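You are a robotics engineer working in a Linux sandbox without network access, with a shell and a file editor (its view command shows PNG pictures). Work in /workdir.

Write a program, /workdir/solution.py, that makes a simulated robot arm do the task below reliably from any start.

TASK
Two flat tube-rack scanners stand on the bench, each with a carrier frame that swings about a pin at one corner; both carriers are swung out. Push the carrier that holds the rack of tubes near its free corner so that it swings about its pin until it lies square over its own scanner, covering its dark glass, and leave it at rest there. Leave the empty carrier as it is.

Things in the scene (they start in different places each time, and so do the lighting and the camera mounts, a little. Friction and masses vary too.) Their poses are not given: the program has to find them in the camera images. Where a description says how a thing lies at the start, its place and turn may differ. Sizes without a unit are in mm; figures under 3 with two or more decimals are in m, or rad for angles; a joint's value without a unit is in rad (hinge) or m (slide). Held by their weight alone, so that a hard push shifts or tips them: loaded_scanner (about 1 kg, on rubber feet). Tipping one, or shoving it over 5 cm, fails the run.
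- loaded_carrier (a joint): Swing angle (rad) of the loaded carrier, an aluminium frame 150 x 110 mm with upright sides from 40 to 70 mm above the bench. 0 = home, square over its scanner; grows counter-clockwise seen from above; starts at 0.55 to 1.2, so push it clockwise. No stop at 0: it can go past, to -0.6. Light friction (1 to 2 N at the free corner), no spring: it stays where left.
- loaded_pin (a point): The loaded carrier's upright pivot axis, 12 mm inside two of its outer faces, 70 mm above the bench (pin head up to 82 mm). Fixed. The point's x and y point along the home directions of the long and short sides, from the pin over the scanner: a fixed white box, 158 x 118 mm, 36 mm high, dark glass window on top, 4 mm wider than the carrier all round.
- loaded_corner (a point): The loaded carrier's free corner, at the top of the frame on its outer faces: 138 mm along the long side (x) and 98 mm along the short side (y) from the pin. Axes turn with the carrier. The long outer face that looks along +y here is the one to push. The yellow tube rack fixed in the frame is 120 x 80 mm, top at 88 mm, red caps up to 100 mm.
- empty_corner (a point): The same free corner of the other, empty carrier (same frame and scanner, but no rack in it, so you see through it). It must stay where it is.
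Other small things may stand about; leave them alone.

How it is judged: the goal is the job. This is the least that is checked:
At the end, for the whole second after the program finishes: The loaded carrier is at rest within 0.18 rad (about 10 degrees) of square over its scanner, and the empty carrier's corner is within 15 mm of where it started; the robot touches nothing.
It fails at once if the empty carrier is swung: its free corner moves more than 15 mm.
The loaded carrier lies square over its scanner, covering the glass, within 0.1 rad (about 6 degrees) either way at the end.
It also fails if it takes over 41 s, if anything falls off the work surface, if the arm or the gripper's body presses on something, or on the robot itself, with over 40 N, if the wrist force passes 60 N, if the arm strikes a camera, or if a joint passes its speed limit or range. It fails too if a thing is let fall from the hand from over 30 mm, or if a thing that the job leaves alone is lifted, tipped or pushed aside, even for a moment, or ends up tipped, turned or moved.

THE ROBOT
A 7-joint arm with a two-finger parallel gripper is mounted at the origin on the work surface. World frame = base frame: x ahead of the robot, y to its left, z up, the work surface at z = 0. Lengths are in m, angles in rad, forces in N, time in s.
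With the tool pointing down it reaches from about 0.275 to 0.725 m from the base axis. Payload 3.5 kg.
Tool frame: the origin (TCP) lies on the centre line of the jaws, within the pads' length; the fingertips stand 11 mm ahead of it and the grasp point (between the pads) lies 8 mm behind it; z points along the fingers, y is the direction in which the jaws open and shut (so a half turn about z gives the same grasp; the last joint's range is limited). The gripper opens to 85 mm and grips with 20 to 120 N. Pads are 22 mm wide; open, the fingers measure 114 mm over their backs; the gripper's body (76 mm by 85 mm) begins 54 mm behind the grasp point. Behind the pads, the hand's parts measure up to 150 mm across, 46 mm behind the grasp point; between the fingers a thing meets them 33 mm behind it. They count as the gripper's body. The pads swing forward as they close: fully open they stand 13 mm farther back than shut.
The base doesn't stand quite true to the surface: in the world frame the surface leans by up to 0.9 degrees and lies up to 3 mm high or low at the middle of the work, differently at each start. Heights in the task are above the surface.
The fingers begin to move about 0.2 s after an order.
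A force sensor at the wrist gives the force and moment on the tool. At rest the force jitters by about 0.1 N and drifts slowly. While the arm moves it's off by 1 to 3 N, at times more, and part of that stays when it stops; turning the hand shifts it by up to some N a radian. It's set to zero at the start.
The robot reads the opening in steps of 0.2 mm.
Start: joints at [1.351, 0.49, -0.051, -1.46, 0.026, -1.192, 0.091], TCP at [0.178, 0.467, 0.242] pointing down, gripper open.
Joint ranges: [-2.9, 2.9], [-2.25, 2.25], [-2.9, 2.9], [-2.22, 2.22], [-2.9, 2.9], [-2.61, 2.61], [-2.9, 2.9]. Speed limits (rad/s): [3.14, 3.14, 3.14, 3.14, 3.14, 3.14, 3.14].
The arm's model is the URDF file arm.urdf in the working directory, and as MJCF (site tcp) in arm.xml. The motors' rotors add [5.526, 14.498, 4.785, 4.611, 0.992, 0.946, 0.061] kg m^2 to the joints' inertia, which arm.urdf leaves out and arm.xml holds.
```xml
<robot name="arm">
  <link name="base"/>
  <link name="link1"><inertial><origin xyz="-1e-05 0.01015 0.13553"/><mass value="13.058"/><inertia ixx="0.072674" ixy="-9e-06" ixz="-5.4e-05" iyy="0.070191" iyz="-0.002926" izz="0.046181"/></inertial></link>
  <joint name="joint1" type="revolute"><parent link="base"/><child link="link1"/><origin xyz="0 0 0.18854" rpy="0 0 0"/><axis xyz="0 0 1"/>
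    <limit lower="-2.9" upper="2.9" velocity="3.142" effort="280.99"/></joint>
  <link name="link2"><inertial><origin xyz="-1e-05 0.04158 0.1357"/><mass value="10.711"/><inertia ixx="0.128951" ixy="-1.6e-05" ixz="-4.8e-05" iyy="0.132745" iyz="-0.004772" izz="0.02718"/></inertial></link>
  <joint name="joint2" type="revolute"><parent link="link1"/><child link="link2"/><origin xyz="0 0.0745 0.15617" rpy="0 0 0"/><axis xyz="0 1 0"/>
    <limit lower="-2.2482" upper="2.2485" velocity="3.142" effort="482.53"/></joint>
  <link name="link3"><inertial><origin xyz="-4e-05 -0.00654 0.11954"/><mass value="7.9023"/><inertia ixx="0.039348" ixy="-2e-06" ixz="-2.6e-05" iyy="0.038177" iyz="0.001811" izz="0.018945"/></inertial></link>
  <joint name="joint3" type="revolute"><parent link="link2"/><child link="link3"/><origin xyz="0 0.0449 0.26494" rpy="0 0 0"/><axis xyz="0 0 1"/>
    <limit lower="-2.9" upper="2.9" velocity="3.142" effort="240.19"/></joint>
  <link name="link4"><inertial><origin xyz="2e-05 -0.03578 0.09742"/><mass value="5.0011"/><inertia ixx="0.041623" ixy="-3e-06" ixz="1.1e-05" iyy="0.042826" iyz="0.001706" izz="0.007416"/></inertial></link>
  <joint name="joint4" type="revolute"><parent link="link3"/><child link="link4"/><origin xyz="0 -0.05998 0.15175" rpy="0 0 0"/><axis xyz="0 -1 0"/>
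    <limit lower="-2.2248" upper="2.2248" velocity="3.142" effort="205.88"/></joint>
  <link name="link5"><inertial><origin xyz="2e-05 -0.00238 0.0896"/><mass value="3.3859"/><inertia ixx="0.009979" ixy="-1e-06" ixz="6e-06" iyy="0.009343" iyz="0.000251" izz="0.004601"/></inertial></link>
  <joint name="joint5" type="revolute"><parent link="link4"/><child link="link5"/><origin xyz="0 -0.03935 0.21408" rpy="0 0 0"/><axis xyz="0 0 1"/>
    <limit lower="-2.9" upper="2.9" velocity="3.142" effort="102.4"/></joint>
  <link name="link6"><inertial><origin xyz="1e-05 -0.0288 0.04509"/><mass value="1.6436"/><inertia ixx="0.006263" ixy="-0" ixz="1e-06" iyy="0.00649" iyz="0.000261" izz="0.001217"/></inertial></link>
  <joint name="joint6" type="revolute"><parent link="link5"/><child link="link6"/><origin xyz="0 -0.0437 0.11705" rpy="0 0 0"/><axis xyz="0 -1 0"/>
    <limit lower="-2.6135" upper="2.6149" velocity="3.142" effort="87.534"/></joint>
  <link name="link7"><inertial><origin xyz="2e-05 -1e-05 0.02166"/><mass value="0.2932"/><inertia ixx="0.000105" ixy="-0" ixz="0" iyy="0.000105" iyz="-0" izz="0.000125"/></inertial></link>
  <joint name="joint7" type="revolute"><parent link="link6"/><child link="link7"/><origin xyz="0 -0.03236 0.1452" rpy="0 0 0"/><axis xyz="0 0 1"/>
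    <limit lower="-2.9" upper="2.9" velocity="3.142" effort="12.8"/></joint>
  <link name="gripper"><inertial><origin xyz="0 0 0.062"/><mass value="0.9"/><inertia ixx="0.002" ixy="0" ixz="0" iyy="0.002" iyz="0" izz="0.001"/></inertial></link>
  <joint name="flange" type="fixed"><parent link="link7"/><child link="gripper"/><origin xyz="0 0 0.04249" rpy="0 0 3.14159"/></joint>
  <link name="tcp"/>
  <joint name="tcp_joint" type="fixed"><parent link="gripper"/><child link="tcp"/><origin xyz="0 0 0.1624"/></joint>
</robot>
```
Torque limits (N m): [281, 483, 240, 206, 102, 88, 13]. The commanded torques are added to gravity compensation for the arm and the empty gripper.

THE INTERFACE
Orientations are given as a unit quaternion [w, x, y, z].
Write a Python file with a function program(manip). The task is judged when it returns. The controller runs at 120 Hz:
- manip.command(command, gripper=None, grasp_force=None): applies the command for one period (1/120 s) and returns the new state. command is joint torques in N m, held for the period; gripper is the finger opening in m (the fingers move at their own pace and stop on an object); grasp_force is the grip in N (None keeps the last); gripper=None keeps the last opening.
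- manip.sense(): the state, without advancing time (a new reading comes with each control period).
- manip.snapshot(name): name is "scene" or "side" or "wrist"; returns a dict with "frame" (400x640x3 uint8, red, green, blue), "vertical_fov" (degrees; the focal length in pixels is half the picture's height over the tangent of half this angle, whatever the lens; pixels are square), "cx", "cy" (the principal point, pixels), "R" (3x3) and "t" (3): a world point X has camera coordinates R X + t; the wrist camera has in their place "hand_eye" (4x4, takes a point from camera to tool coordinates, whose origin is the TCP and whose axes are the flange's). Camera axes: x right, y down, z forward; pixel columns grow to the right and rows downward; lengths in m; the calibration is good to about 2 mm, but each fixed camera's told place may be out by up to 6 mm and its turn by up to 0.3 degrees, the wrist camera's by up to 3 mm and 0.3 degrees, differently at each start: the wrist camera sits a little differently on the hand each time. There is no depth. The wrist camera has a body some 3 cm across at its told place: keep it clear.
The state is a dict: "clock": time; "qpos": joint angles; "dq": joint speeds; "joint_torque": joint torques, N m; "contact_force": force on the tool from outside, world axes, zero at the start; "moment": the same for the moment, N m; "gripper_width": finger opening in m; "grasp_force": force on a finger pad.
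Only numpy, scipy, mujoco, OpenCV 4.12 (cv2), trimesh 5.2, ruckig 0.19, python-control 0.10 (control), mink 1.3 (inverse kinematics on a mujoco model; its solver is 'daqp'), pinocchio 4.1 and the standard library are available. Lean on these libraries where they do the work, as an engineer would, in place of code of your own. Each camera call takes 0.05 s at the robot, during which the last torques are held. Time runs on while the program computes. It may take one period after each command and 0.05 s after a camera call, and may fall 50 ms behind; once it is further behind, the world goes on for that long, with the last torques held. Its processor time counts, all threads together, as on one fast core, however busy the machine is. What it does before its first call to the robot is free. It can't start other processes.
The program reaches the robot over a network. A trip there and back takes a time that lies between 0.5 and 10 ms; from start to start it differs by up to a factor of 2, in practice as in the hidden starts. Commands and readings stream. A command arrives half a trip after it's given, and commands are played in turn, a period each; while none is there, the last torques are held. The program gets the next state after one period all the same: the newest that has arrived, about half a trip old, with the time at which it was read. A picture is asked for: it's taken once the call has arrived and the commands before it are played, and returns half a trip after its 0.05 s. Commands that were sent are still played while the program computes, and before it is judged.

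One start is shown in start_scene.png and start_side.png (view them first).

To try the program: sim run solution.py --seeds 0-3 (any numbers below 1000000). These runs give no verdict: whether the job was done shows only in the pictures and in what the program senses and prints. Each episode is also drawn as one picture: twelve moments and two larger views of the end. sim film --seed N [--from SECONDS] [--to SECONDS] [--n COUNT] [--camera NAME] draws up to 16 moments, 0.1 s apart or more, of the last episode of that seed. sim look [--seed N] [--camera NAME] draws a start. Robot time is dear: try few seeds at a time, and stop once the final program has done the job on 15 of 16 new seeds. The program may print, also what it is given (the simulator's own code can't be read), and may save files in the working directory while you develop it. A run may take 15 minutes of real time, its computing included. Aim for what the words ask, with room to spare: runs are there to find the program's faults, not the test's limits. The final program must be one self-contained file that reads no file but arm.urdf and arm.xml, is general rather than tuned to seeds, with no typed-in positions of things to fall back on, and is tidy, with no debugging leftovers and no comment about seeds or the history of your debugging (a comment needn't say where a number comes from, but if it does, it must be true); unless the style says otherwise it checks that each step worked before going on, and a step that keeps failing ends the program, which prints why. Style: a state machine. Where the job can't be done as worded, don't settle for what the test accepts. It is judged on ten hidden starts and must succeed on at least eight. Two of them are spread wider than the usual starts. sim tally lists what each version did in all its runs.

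View /workdir/start_scene.png

View /workdir/start_side.png

```bash
cd /workdir; ls -la; cat arm.xml; sim --help; sim run --help; sim look --help; nproc
```

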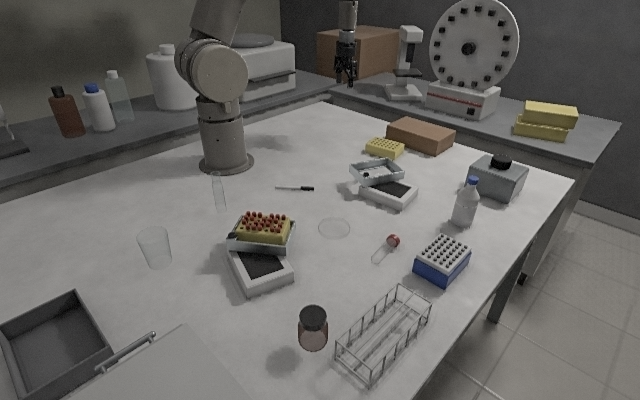

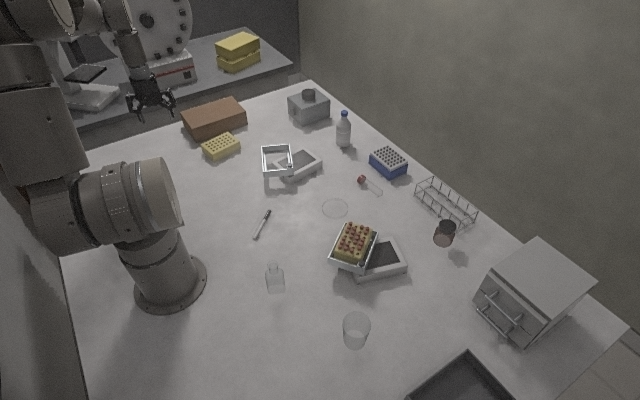

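```text
total 692
drwxr-xr-x  3 agent agent   4096 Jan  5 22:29 .
drwxr-xr-x 23 root  root    4096 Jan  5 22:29 ..
-rw-r--r--  1 agent agent   3506 Jan  1  1970 arm.urdf
-rw-r--r--  1 agent agent   2442 Jan  1  1970 arm.xml
drwxr-xr-x  2 agent agent   4096 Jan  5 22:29 pics
-rw-r--r--  1 agent agent 341454 Jan  1  1970 start_scene.png
-rw-r--r--  1 agent agent 340838 Jan  1  1970 start_side.png
<mujoco model="arm">
  <compiler angle="radian" eulerseq="XYZ"/>
  <worldbody>
    <body name="link1" pos="0 0 0.18854" euler="0 0 0">
      <joint name="joint1" axis="0 0 1" range="-2.9 2.9" armature="5.53"/>
      <inertial pos="-1e-05 0.01015 0.13553" mass="13.058" fullinertia="0.072674 0.070191 0.046181 -9e-06 -5.4e-05 -0.002926"/>
      <body name="link2" pos="0 0.0745 0.15617" euler="0 0 0">
        <joint name="joint2" axis="0 1 0" range="-2.2482 2.2485" armature="14.5"/>
        <inertial pos="-1e-05 0.04158 0.1357" mass="10.711" fullinertia="0.128951 0.132745 0.02718 -1.6e-05 -4.8e-05 -0.004772"/>
        <body name="link3" pos="0 0.0449 0.26494" euler="0 0 0">
          <joint name="joint3" axis="0 0 1" range="-2.9 2.9" armature="4.78"/>
          <inertial pos="-4e-05 -0.00654 0.11954" mass="7.9023" fullinertia="0.039348 0.038177 0.018945 -2e-06 -2.6e-05 0.001811"/>
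          <body name="link4" pos="0 -0.05998 0.15175" euler="0 0 0">
            <joint name="joint4" axis="0 -1 0" range="-2.2248 2.2248" armature="4.61"/>
            <inertial pos="2e-05 -0.03578 0.09742" mass="5.0011" fullinertia="0.041623 0.042826 0.007416 -3e-06 1.1e-05 0.001706"/>
            <body name="link5" pos="0 -0.03935 0.21408" euler="0 0 0">
              <joint name="joint5" axis="0 0 1" range="-2.9 2.9" armature="0.992"/>
              <inertial pos="2e-05 -0.00238 0.0896" mass="3.3859" fullinertia="0.009979 0.009343 0.004601 -1e-06 6e-06 0.000251"/>
              <body name="link6" pos="0 -0.0437 0.11705" euler="0 0 0">
                <joint name="joint6" axis="0 -1 0" range="-2.6135 2.6149" armature="0.946"/>
                <inertial pos="1e-05 -0.0288 0.04509" mass="1.6436" fullinertia="0.006263 0.00649 0.001217 -0 1e-06 0.000261"/>
                <body name="link7" pos="0 -0.03236 0.1452" euler="0 0 0">
                  <joint name="joint7" axis="0 0 1" range="-2.9 2.9" armature="0.0614"/>
                  <inertial pos="2e-05 -1e-05 0.02166" mass="0.2932" fullinertia="0.000105 0.000105 0.000125 -0 0 -0"/>
                  <body name="gripper" pos="0 0 0.04249" euler="0 0 3.14159">
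                    <inertial pos="0 0 0.062" mass="0.9" diaginertia="0.002 0.002 0.001"/>
                    <site name="tcp" pos="0 0 0.1624"/>
                  </body>
                </body>
              </body>
            </body>
          </body>
        </body>
      </body>
    </body>
  </worldbody>
</mujoco>usage: sim [-h] {run,look,film,tally} ...

positional arguments:
  {run,look,film,tally}

options:
  -h, --help            show this help message and exit
usage: sim run [-h] [--seeds SEEDS] [--film] program

positional arguments:
  program

options:
  -h, --help     show this help message and exit
  --seeds SEEDS
  --film
usage: sim look [-h] [--seed SEED] [--camera CAMERA]

options:
  -h, --help       show this help message and exit
  --seed SEED
  --camera CAMERA
4
```

```bash
cd /workdir; for s in 1 2 3 4 5 6; do sim look --seed $s --camera scene; sim look --seed $s --camera side; done; sim look --seed 1 --camera wrist; ls pics; python -c "import matplotlib; print(1)"
```

```text
picture: /workdir/pics/look_1.png
picture: /workdir/pics/look_2.png
picture: /workdir/pics/look_3.png
picture: /workdir/pics/look_4.png
picture: /workdir/pics/look_5.png
picture: /workdir/pics/look_6.png
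picture: /workdir/pics/look_7.png
picture: /workdir/pics/look_8.png
picture: /workdir/pics/look_9.png
picture: /workdir/pics/look_10.png
picture: /workdir/pics/look_11.png
picture: /workdir/pics/look_12.png
picture: /workdir/pics/look_13.png
look_1.png
look_10.png
look_11.png
look_12.png
look_13.png
look_2.png
look_3.png
look_4.png
look_5.png
look_6.png
look_7.png
look_8.png
look_9.png
1
```

```bash
cd /workdir; python -c "
import cv2,numpy as np
I=[cv2.imread(f'pics/look_{i}.png') for i in range(1,14)]
print(I[0].shape)
cv2.imwrite('m.png',np.vstack([np.hstack([I[0],I[2],I[4]]),np.hstack([I[1],I[3],I[5]]),np.hstack([I[6],I[8],I[10]]),np.hstack([I[7],I[9],I[11]])]))"
```

View /workdir/m.png

View /workdir/pics/look_13.png

```text
(400, 640, 3)
```

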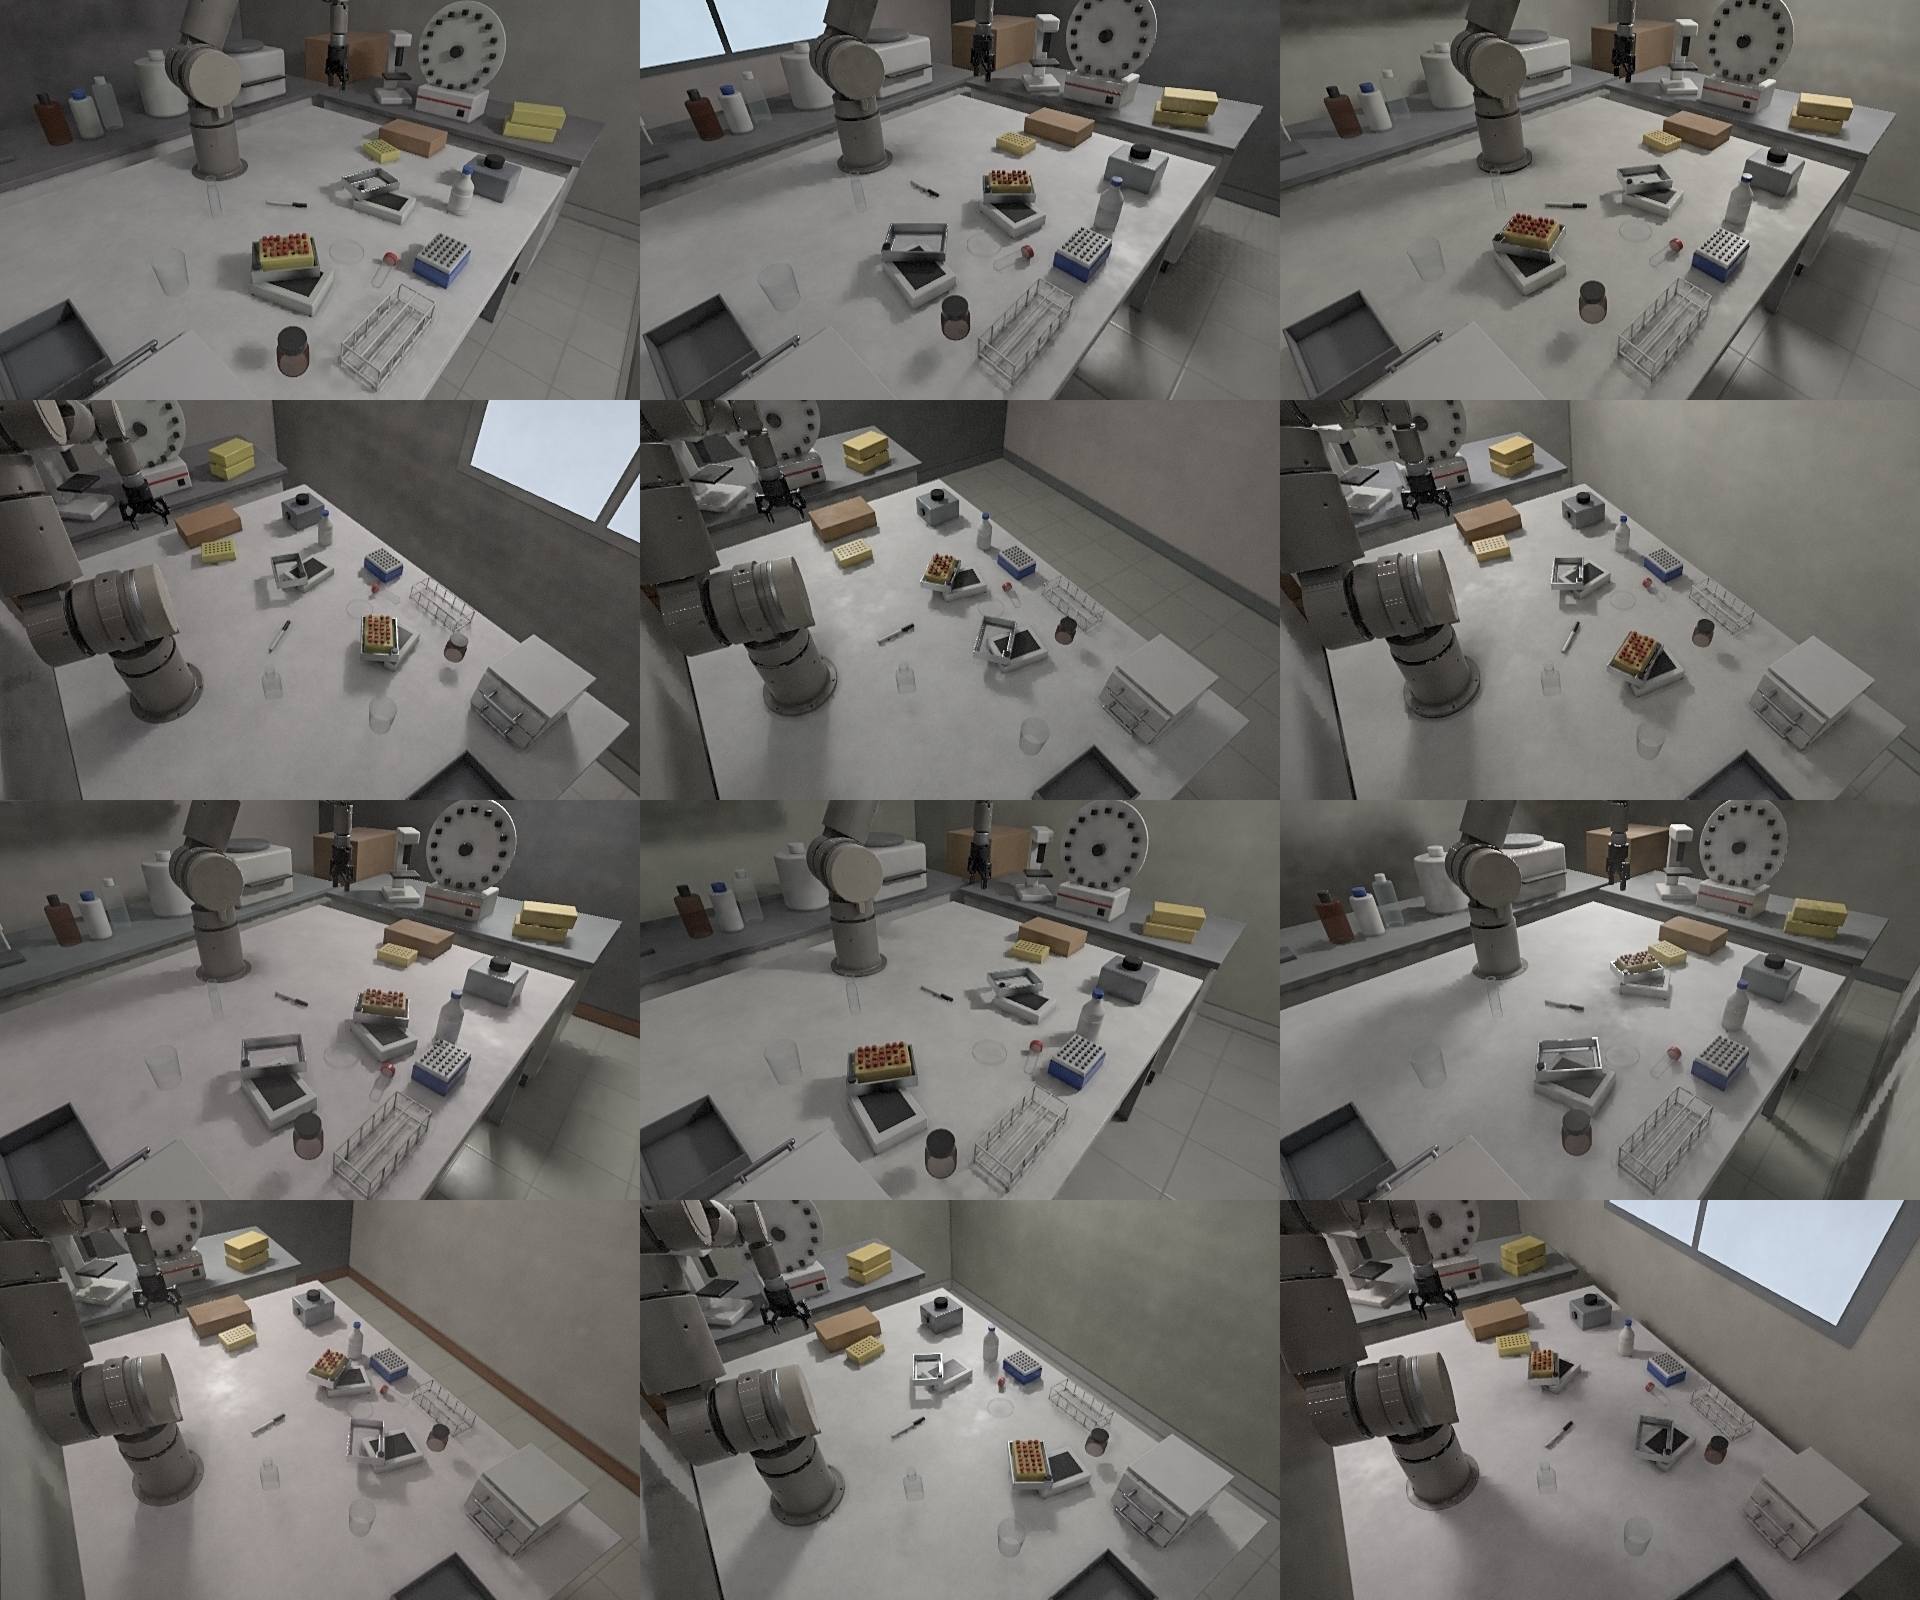

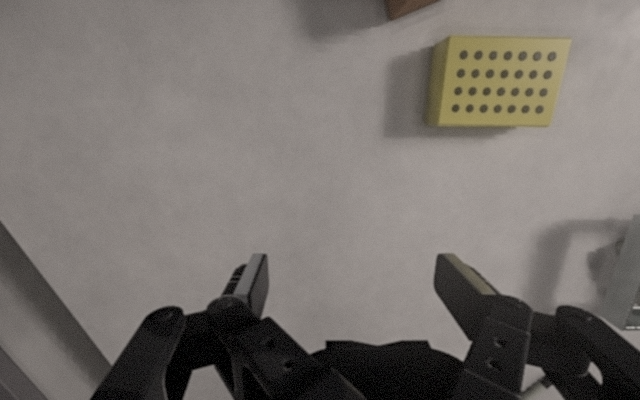

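```bash
cd /workdir; mkdir -p data; cat > p0.py <<'E'
import numpy as np, pickle, time
def program(manip):
    np.set_printoptions(precision=4,suppress=True)
    print(manip.sense())
    D={}
    for n in ("scene","side","wrist"):
        s=manip.snapshot(n); D[n]=s
        print(n,{k:v for k,v in s.items() if k!='frame'})
        print(manip.sense()['clock'])
    for i in range(5):
        s=manip.command(np.zeros(7)); print(s['clock'],s['qpos'],s['dq'],s['joint_torque'])
    pickle.dump(D,open('data/p0.pkl','wb'))
E
sim run p0.py --seeds 1
```

```text
seed 1: ran (1.5 s)
  peaks (forces smoothed over 0.04 s; joint_speed as a share of its limit): {'wrist_N': 0.91, 'joint_speed': 0.02}
  printed:
    {'clock': 0.0, 'qpos': array([ 1.3516,  0.498 , -0.0493, -1.4664,  0.0267, -1.1923,  0.0911]), 'dq': array([-0.0014, -0.0001,  0.0018,  0.0014,  0.001 ,  0.0013,  0.0007]), 'joint_torque': array([ -0.9156, -66.871 ,  -6.5463,  22.5237,  -1.9654,  -0.0076,
             0.0538]), 'contact_force': array([0., 0., 0.]), 'moment': array([ 0.0053, -0.0122,  0.0036]), 'grasp_force': 0.0, 'gripper_width': 0.085413}
    scene {'vertical_fov': 58.53980139436065, 'cx': 316.51821440808226, 'cy': 202.76629800896023, 'R': array([[ 0.7418,  0.6706, -0.0034],
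           [ 0.3551, -0.3971, -0.8463],
           [-0.5689,  0.6266, -0.5327]]), 't': array([-0.3624, -0.1303,  1.3491])}
    0.05
    side {'vertical_fov': 55.45108584787756, 'cx': 315.5760701164848, 'cy': 204.3007820243498, 'R': array([[ 0.8297, -0.5575, -0.0289],
           [-0.4177, -0.5857, -0.6946],
           [ 0.3703,  0.5884, -0.7188]]), 't': array([-0.4327,  0.2496,  1.1066])}
    0.1083
    wrist {'vertical_fov': 70.90407573464718, 'cx': 316.0164151292624, 'cy': 202.7348694194231, 'hand_eye': array([[-0.0006, -0.9585, -0.285 ,  0.0717],
           [ 1.    , -0.0007,  0.0001, -0.0195],
           [-0.0003, -0.285 ,  0.9585, -0.1313],
           [ 0.    ,  0.    ,  0.    ,  1.    ]])}
    0.1583
    0.1667 [ 1.3516  0.498  -0.0492 -1.4664  0.0267 -1.1923  0.0911] [-0.0011  0.     -0.0009  0.001  -0.0001 -0.     -0.001 ] [ -0.8544 -64.2912  -7.162   22.1634  -2.0346   0.0744  -0.0452]
    0.175 [ 1.3516  0.498  -0.0492 -1.4664  0.0267 -1.1923  0.0911] [-0.0001  0.     -0.0004  0.0002 -0.0002 -0.0009 -0.0002] [ -0.8156 -64.2846  -7.149   22.1498  -1.9487  -0.0258   0.033 ]
    0.1833 [ 1.3516  0.498  -0.0492 -1.4664  0.0267 -1.1923  0.0911] [ 0.0007  0.0002  0.0002  0.0008 -0.0004 -0.0005  0.0017] [ -0.8488 -64.2827  -7.2317  22.2606  -2.0246  -0.0408   0.0366]
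    0.1917 [ 1.3516  0.498  -0.0492 -1.4664  0.0267 -1.1923  0.0911] [-0.0005  0.001  -0.0012 -0.0003  0.0006  0.0011  0.0007] [ -0.8559 -64.2069  -7.2508  22.2025  -2.0965  -0.0041   0.0336]
    0.2 [ 1.3516  0.498  -0.0492 -1.4664  0.0267 -1.1923  0.0911] [-0.0002  0.0004  0.0006  0.0017  0.0009 -0.0002  0.0009] [ -0.8488 -64.31    -7.251   22.1988  -2.0678  -0.0381   0.0858]
seed 1 drawn, picture: /workdir/pics/film_1_1.png
1 run
```

```bash
cd /workdir; cat > base.py <<'E'
import cv2
import mink
import mujoco
import numpy as np
import ruckig
from scipy.interpolate import CubicSpline

DT = 1 / 120


class StepFailed(Exception):
    """A step did not have the effect it should have had."""


def wrap(angle):
    return (angle + np.pi) % (2 * np.pi) - np.pi


def rot(angle):
    c, s = np.cos(angle), np.sin(angle)
    return np.array([[c, -s], [s, c]])


class Arm:
    BANDWIDTH = np.array([24., 24., 24., 24., 28., 28., 36.])
    INTEGRAL_RATE = 4.0
    INTEGRAL_LIMIT = np.array([15., 20., 12., 12., 5., 5., 1.5])
    JOINT_SPEED = 1.3
    JOINT_ACCEL = 3.0
    RANGE_MARGIN = 0.1

    def __init__(self, manip):
        self.manip = manip
        self.model = mujoco.MjModel.from_xml_path("arm.xml")
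        self.model.opt.gravity[:] = 0
        self.data = mujoco.MjData(self.model)
        self.config = mink.Configuration(self.model)
        self.tool_task = mink.FrameTask("tcp", "site", 1.0, 0.5)
        self.posture_task = mink.PostureTask(self.model, [0, 0, 0.01, 0, 0.01, 0, 0])
        self.posture_task.set_target(np.zeros(7))
        self.limits = [mink.ConfigurationLimit(self.model, min_distance_from_limits=self.RANGE_MARGIN)]
        self.state = manip.sense()
        self.q_ref = self.state["qpos"].copy()
        self.integral = np.zeros(7)
        self.log=[]

    def tool_frame(self, q):
        self.data.qpos[:] = q
        mujoco.mj_kinematics(self.model, self.data)
        frame = np.eye(4)
        frame[:3, :3] = self.data.site("tcp").xmat.reshape(3, 3)
        frame[:3, 3] = self.data.site("tcp").xpos
        return frame

    def pose(self, q):
        frame = self.tool_frame(q)
        rough = q[0] - q[6]
        yaw = rough + wrap(np.arctan2(frame[1, 0], frame[0, 0]) - rough)
        return np.r_[frame[:3, 3], yaw]

    def solve(self, pose, q):
        c, s = np.cos(pose[3]), np.sin(pose[3])
        down = mink.SO3.from_matrix(np.array([[c, s, 0], [s, -c, 0], [0, 0, -1]]))
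        self.tool_task.set_target(mink.SE3.from_rotation_and_translation(down, pose[:3]))
        self.config.update(q)
        for _ in range(30):
            step = mink.solve_ik(self.config, [self.tool_task, self.posture_task], 1.0, "daqp", damping=1e-5, limits=self.limits)
            self.config.integrate_inplace(step, 1.0)
            if np.abs(step).max() < 1e-3:
                break
        if np.linalg.norm(self.tool_task.compute_error(self.config)) > 2e-3:
            raise StepFailed(f"the tool cannot reach {np.round(pose, 3)}")
        return self.config.q

    def servo(self, q, dq=np.zeros(7), ddq=np.zeros(7)):
        d, state = self.data, self.state
        d.qpos[:], d.qvel[:] = state["qpos"], dq
        mujoco.mj_forward(self.model, d)
        mass = np.zeros((7, 7))
        for i in range(7): mujoco.mj_mulM(self.model, d, mass[i], np.eye(7)[i])
        spring = mass @ (self.BANDWIDTH ** 2 * (self.q_ref - state["qpos"]))
        damper = mass @ (1.6 * self.BANDWIDTH * (dq - state["dq"]))
        self.integral = np.clip(self.integral + self.INTEGRAL_RATE * DT * spring, -self.INTEGRAL_LIMIT, self.INTEGRAL_LIMIT)
        torque = mass @ ddq + d.qfrc_bias + spring + damper + self.integral
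        self.log.append(np.r_[state['clock'],self.q_ref,state['qpos'],state['dq'],torque,self.integral,state['contact_force']])
        self.q_ref = q
        self.state = self.manip.command(torque, gripper=0.0, grasp_force=40.0)

    def hold(self, seconds=DT):
        for _ in range(round(seconds / DT)):
            self.servo(self.q_ref)

    def follow(self, poses, speed):
        joints = [self.q_ref]
        for pose in poses[1:]:
            joints.append(self.solve(pose, joints[-1]))
            self.hold()
        knots = np.linspace(0, 1, len(joints))
        path = CubicSpline(knots, joints)
        sweep = max(np.abs(path(knots, 1)).max(), 1e-3)
        length = max(np.linalg.norm(np.diff(poses[:, :3], axis=0), axis=1).sum(), 1e-3)
        law = ruckig.InputParameter(1)
        law.target_position = [1.0]
        law.max_velocity = [min(self.JOINT_SPEED / sweep, speed / length)]
        law.max_acceleration = [min(self.JOINT_ACCEL / sweep, 3 * speed / length)]
        law.max_jerk = [6 * law.max_acceleration[0]]
        timing = ruckig.Trajectory(1)
        ruckig.Ruckig(1).calculate(law, timing)
        for t in np.arange(DT, timing.duration + DT, DT):
            (s,), (ds,), (dds,) = timing.at_time(min(t, timing.duration))
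            self.servo(path(s), path(s, 1) * ds, path(s, 2) * ds ** 2 + path(s, 1) * dds)

    def travel(self, goal, speed=0.5):
        start = self.pose(self.q_ref)
        ends = [np.r_[np.hypot(p[0], p[1]), np.arctan2(p[1], p[0]), p[2:]] for p in (start, goal)]
        r, a, z, yaw = np.linspace(*ends, 12).T
        self.follow(np.c_[r * np.cos(a), r * np.sin(a), z, yaw], speed)

    def photograph(self, name):
        shot = self.manip.snapshot(name)
        self.state = self.manip.sense()
        if name == "wrist":
            to_camera = np.linalg.inv(self.tool_frame(self.state["qpos"]) @ shot["hand_eye"])
            shot = dict(shot, R=to_camera[:3, :3], t=to_camera[:3, 3])
        return shot

def project(s,P):
    c=P@s['R'].T+s['t']; f=200/np.tan(np.radians(s['vertical_fov'])/2)
    return c[...,:2]/c[...,2:]*f+[s['cx'],s['cy']]
def colours(fr):
    h,s,v=cv2.split(cv2.cvtColor(fr,cv2.COLOR_RGB2HSV))
    return ((h<9)|(h>170))&(s>90)&(v>40), (h>=16)&(h<38)&(s>70)&(v>50)
def coarse(shots):
    X,Y=np.meshgrid(np.arange(.15,.9,.005),np.arange(-.6,.6,.005),indexing='ij')
    P=np.dstack([X,Y,X*0+.092]); sc=0
    for s in shots:
        uv=project(s,P).astype(np.float32)
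        r,y=[cv2.GaussianBlur(cv2.remap(m.astype(np.float32),uv,None,cv2.INTER_LINEAR),(0,0),5) for m in colours(s['frame'])]
        sc=sc+np.sqrt(r*y)
    i=np.unravel_index(sc.argmax(),sc.shape)
    return P[i][:2],sc.max()
E
cat base.py > p1.py; cat >> p1.py <<'E'
import pickle,glob
def program(manip):
    arm=Arm(manip)
    print(arm.pose(arm.q_ref))
    S=[arm.photograph(n) for n in ('scene','side')]
    c,sc=coarse(S); print(c,sc)
    a=np.arctan2(c[1],c[0])
    for off,z in (((0,0),.25),((.04,-.07),.25),((.08,0.04),.25)):
        p=c+off-rot(a)@[.0717,.0195]
        arm.travel(np.r_[p,z,a]); arm.hold(.25)
        S.append(arm.photograph('wrist')); print(arm.state['clock'],arm.pose(arm.state['qpos'])-np.r_[p,z,a],arm.q_ref.round(2))
    pickle.dump((S,np.array(arm.log)),open(f'data/a_{c[0]:.3f}_{c[1]:.3f}.pkl','wb'))
E
python - <<'E'
from base import *
import time
class M:
    def sense(s): return dict(qpos=np.array([1.351, 0.49, -0.051, -1.46, 0.026, -1.192, 0.091]))
a=Arm(M()); print(a.pose(a.q_ref), a.tool_frame(a.q_ref))
for p in ([.3,.4,.25,1],[.3,.4,.25,0],[.2,.2,.25,1],[.2,.2,.06,1],[.5,.5,.25,1]):
    t=time.time()
    try: print(a.solve(np.array(p),a.q_ref).round(2),time.time()-t)
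    except Exception as e: print(e)
E
```

```text
[0.17861017 0.46709853 0.24227322 1.20538427] [[ 3.57334162e-01  9.33976599e-01 -9.18916258e-05  1.78610174e-01]
 [ 9.33976575e-01 -3.57334125e-01  2.82714390e-04  4.67098529e-01]
 [ 2.31212611e-04 -1.86848136e-04 -9.99999956e-01  2.42273220e-01]
 [ 0.00000000e+00  0.00000000e+00  0.00000000e+00  1.00000000e+00]]
[ 1.04  0.47 -0.   -1.47  0.   -1.21  0.04] 0.0009372234344482422
[ 1.04  0.47 -0.   -1.47  0.   -1.21  1.04] 0.0004177093505859375
[ 0.98 -0.03 -0.   -2.11 -0.   -1.06 -0.02] 0.00043392181396484375
[ 1.31  0.67 -0.49 -2.12  0.65 -0.5  -0.67] 0.00043487548828125
the tool cannot reach [0.5  0.5  0.25 1.  ]
```

```bash
cd /workdir; sim run p1.py --seeds 5-6; cat > mont.py <<'E'
import pickle,glob,cv2,numpy as np,sys,os
F=sorted(glob.glob('data/a_*'),key=os.path.getmtime)[int(sys.argv[1]):]
cv2.imwrite('m.png',np.vstack([np.hstack([s['frame'][...,::-1] for s in pickle.load(open(f,'rb'))[0][2:5]]) for f in F]))
import matplotlib.pyplot as plt
L=pickle.load(open(F[-1],'rb'))[1]
f,a=plt.subplots(5,figsize=(12,12))
for x,y in zip(a,(L[:,1:8]-L[:,8:15],L[:,15:22],L[:,22:29],L[:,29:36],L[:,36:39])): x.plot(L[:,0],y)
plt.savefig('l.png')
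E
python mont.py 0
```

View /workdir/m.png

View /workdir/l.png

```text
seed 5: ran (6.93 s)
  peaks (forces smoothed over 0.04 s; joint_speed as a share of its limit): {'wrist_N': 2.14, 'joint_speed': 0.3}
  printed:
    [0.17648264 0.46382276 0.23612544 1.20681022]
    [ 0.575 -0.33 ] 0.33308178
    3.0167 [-2.50297820e-04 -5.37204649e-04  1.70399734e-05 -1.22641788e-03] [-0.46  0.69 -0.   -1.09  0.   -1.37  0.06]
    4.4667 [ 2.52624534e-04 -4.25862544e-05 -2.10259898e-06  5.25543220e-06] [-0.53  0.91  0.   -0.65 -0.   -1.57 -0.01]
    5.625 [ 5.22394163e-05  4.97001666e-04 -5.98619181e-05  1.66858285e-04] [-0.35  0.84 -0.   -0.8   0.   -1.5   0.17]
seed 6: ran (5.8 s)
  peaks (forces smoothed over 0.04 s; joint_speed as a share of its limit): {'wrist_N': 1.67, 'joint_speed': 0.23}
  printed:
    [0.17641149 0.46383554 0.2361683  1.20693879]
    [0.45  0.305] 0.13368961
    2.125 [ 1.84589956e-04 -1.93684045e-04 -3.54394304e-05 -4.22372327e-04] [ 0.67  0.4  -0.   -1.56  0.   -1.17  0.08]
    3.2 [ 8.51164744e-05 -2.25069291e-04  8.24484210e-07  2.77328276e-04] [ 0.5   0.41 -0.   -1.55  0.   -1.18 -0.09]
    4.5 [1.45469646e-04 3.72863463e-04 5.57332123e-05 1.85226466e-04] [ 0.64  0.61  0.   -1.22 -0.   -1.31  0.04]
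seed 5 drawn, picture: /workdir/pics/film_3_5.png
seed 6 drawn, picture: /workdir/pics/film_3_6.png
2 run
```

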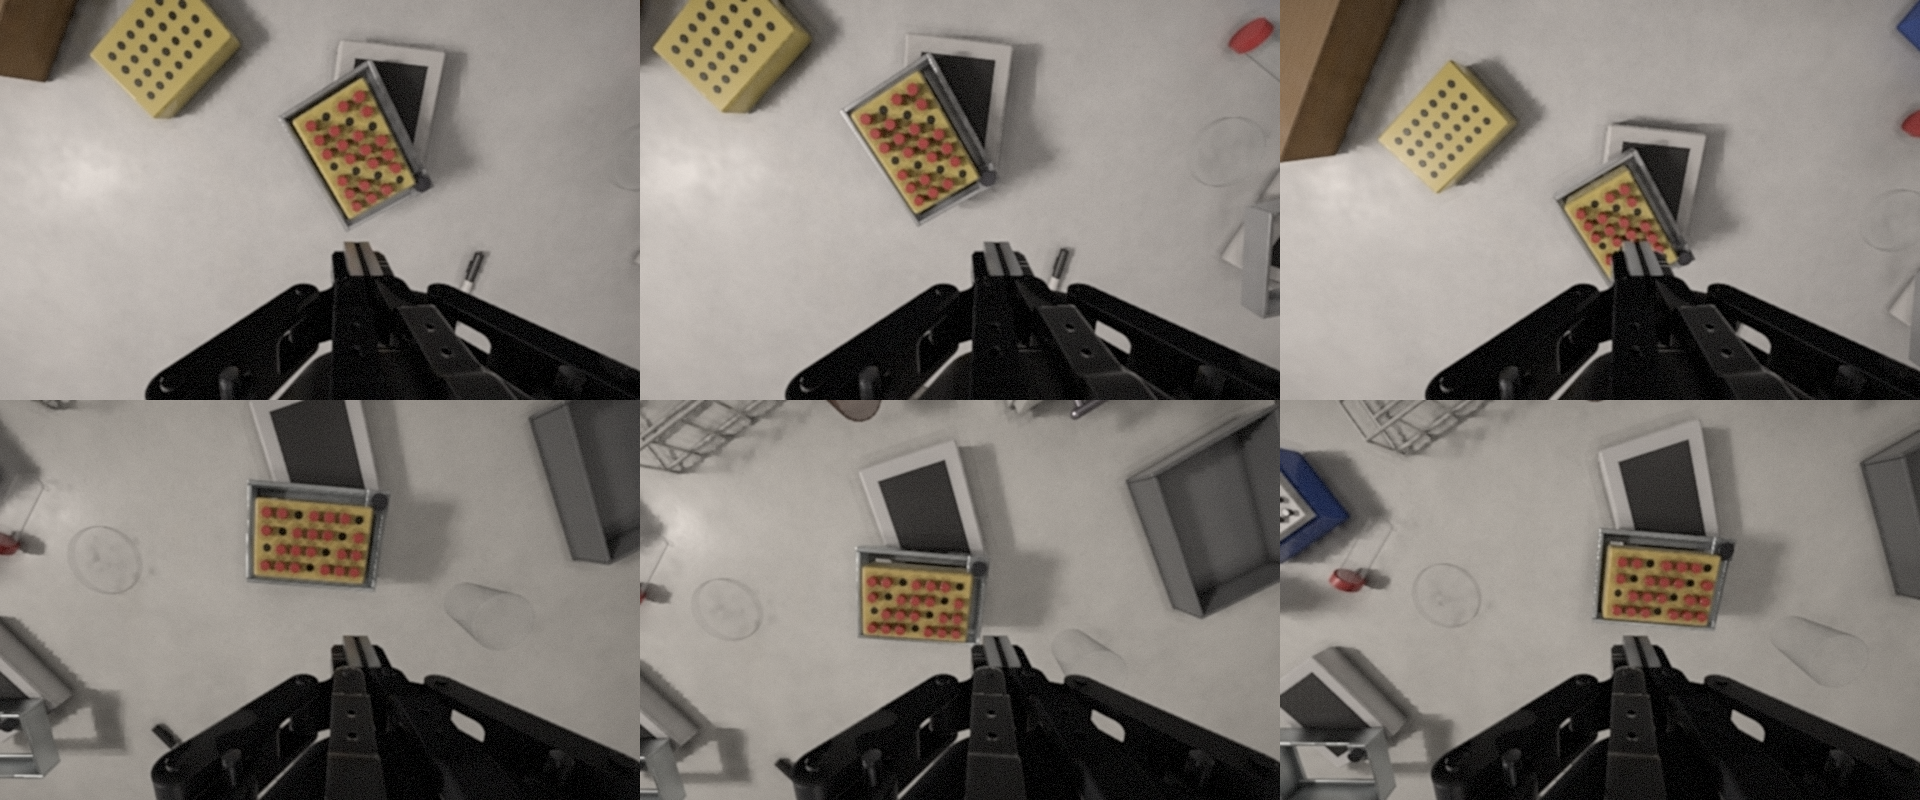

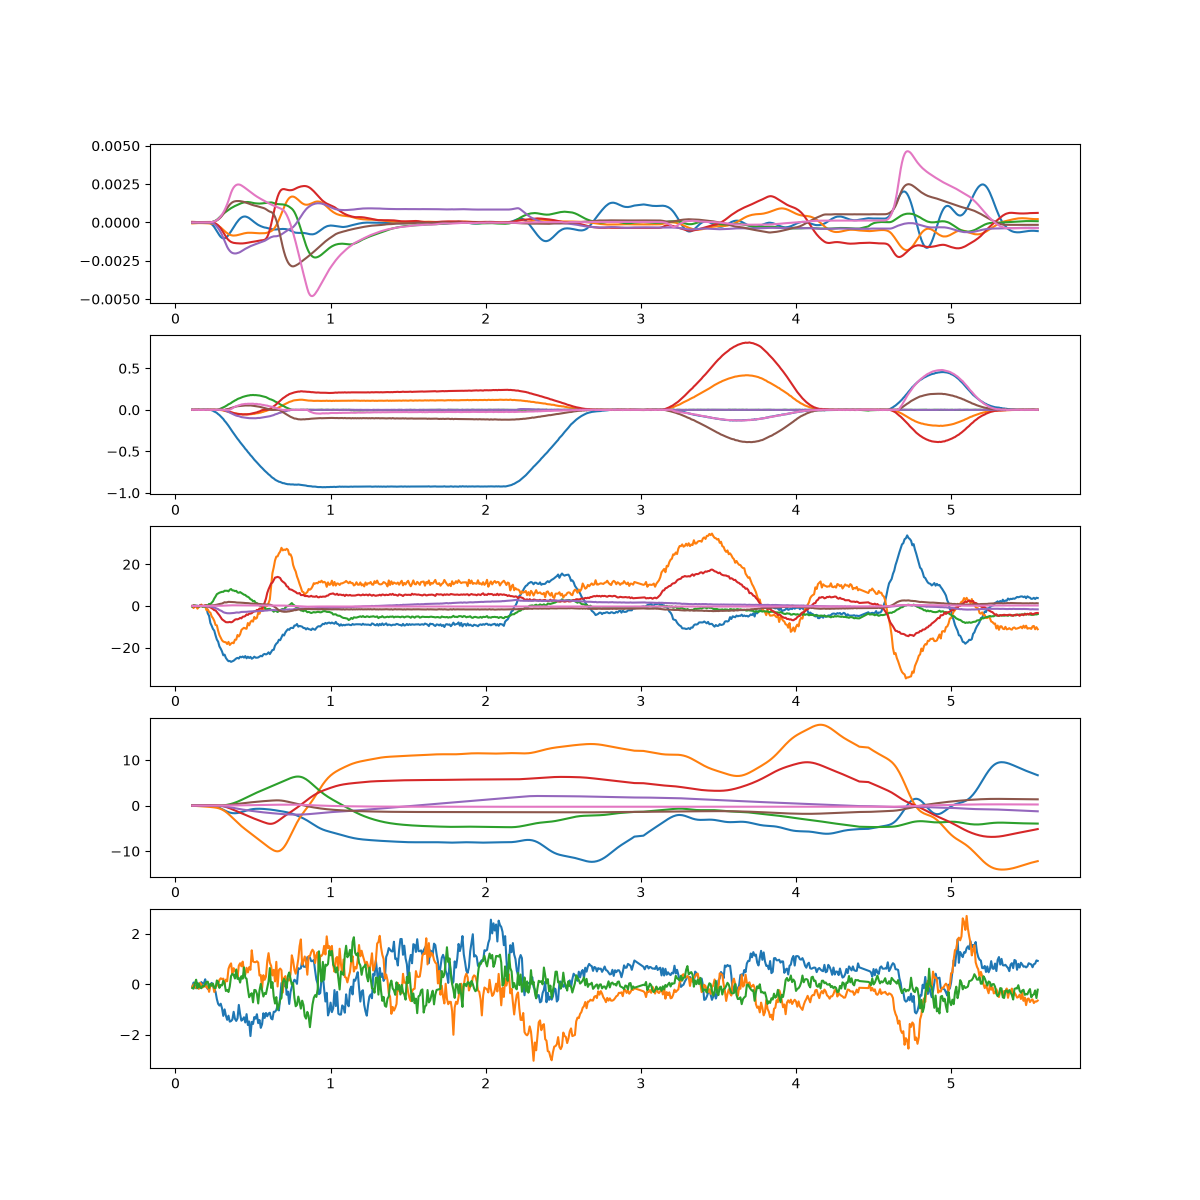

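```bash
cd /workdir; cat > meas.py <<'E'
from base import *
import pickle,glob
import matplotlib.pyplot as plt
def rect(s,o,yaw,z,xr,yr,res=.0005):
    X,Y=np.meshgrid(np.arange(*xr,res),np.arange(*yr,res))
    P=np.dstack([X,Y])@rot(yaw).T+o
    return cv2.remap(s['frame'],project(s,np.dstack([P,X*0+z])).astype(np.float32),None,cv2.INTER_CUBIC),P
fig,ax=plt.subplots(2,3,figsize=(21,13))
for k,f in enumerate(sorted(glob.glob('data/a_*'))):
    S,_=pickle.load(open(f,'rb')); c,_=coarse(S[:2])
    for s in (S[2],S[4],S[3]):
        im,P=rect(s,c,0,.088,(-.1,.1),(-.1,.1))
        r,y=colours(im); m=cv2.morphologyEx((r|y).astype(np.uint8),cv2.MORPH_OPEN,np.ones((5,5)))
        (cx,cy),(w,h),a=cv2.minAreaRect((P[m>0]*1000).astype(np.float32))
        if w<h: w,h,a=h,w,a+90
        print(cx,cy,w,h,a)
    o=np.array([cx,cy])/1000; a=np.radians(a)
    for j,z in enumerate((.088,.070)):
        ax[k,j].imshow(rect(s,o,a,z,(-.09,.09),(-.08,.08))[0],origin='lower',extent=(-90,90,-80,80))
    ax[k,1].plot([-75,75,75,-75,-75],[-55,-55,55,55,-55],'c',lw=.6); ax[k,0].plot(-63,-43,'c+')
    pin=o+rot(a)@[-.063,-.043]
    ax[k,2].imshow(rect(s,pin,a-(.62,1.17)[k],.036,(-.03,.16),(-.04,.13))[0],origin='lower',extent=(-30,160,-40,130))
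    ax[k,2].plot([-16,142,142,-16,-16],[-16,-16,102,102,-16],'c',lw=.6)
plt.tight_layout();plt.savefig('m.png',dpi=90)
E
python meas.py
```

View /workdir/m.png

```text
460.6504211425781 296.1369323730469 209.2558135986328 95.25469207763672 70.22392272949219
451.3153991699219 265.48162841796875 109.05046844482422 85.35442352294922 64.05770874023438
450.32611083984375 303.7369079589844 206.45233154296875 117.32289123535156 84.25858306884766
558.1063842773438 -315.4087829589844 120.36892700195312 80.63917541503906 55.54475784301758
561.2944946289062 -313.26226806640625 121.87060546875 82.52906036376953 55.54475784301758
560.2909545898438 -317.8170166015625 120.63983917236328 83.42442321777344 55.397335052490234
```

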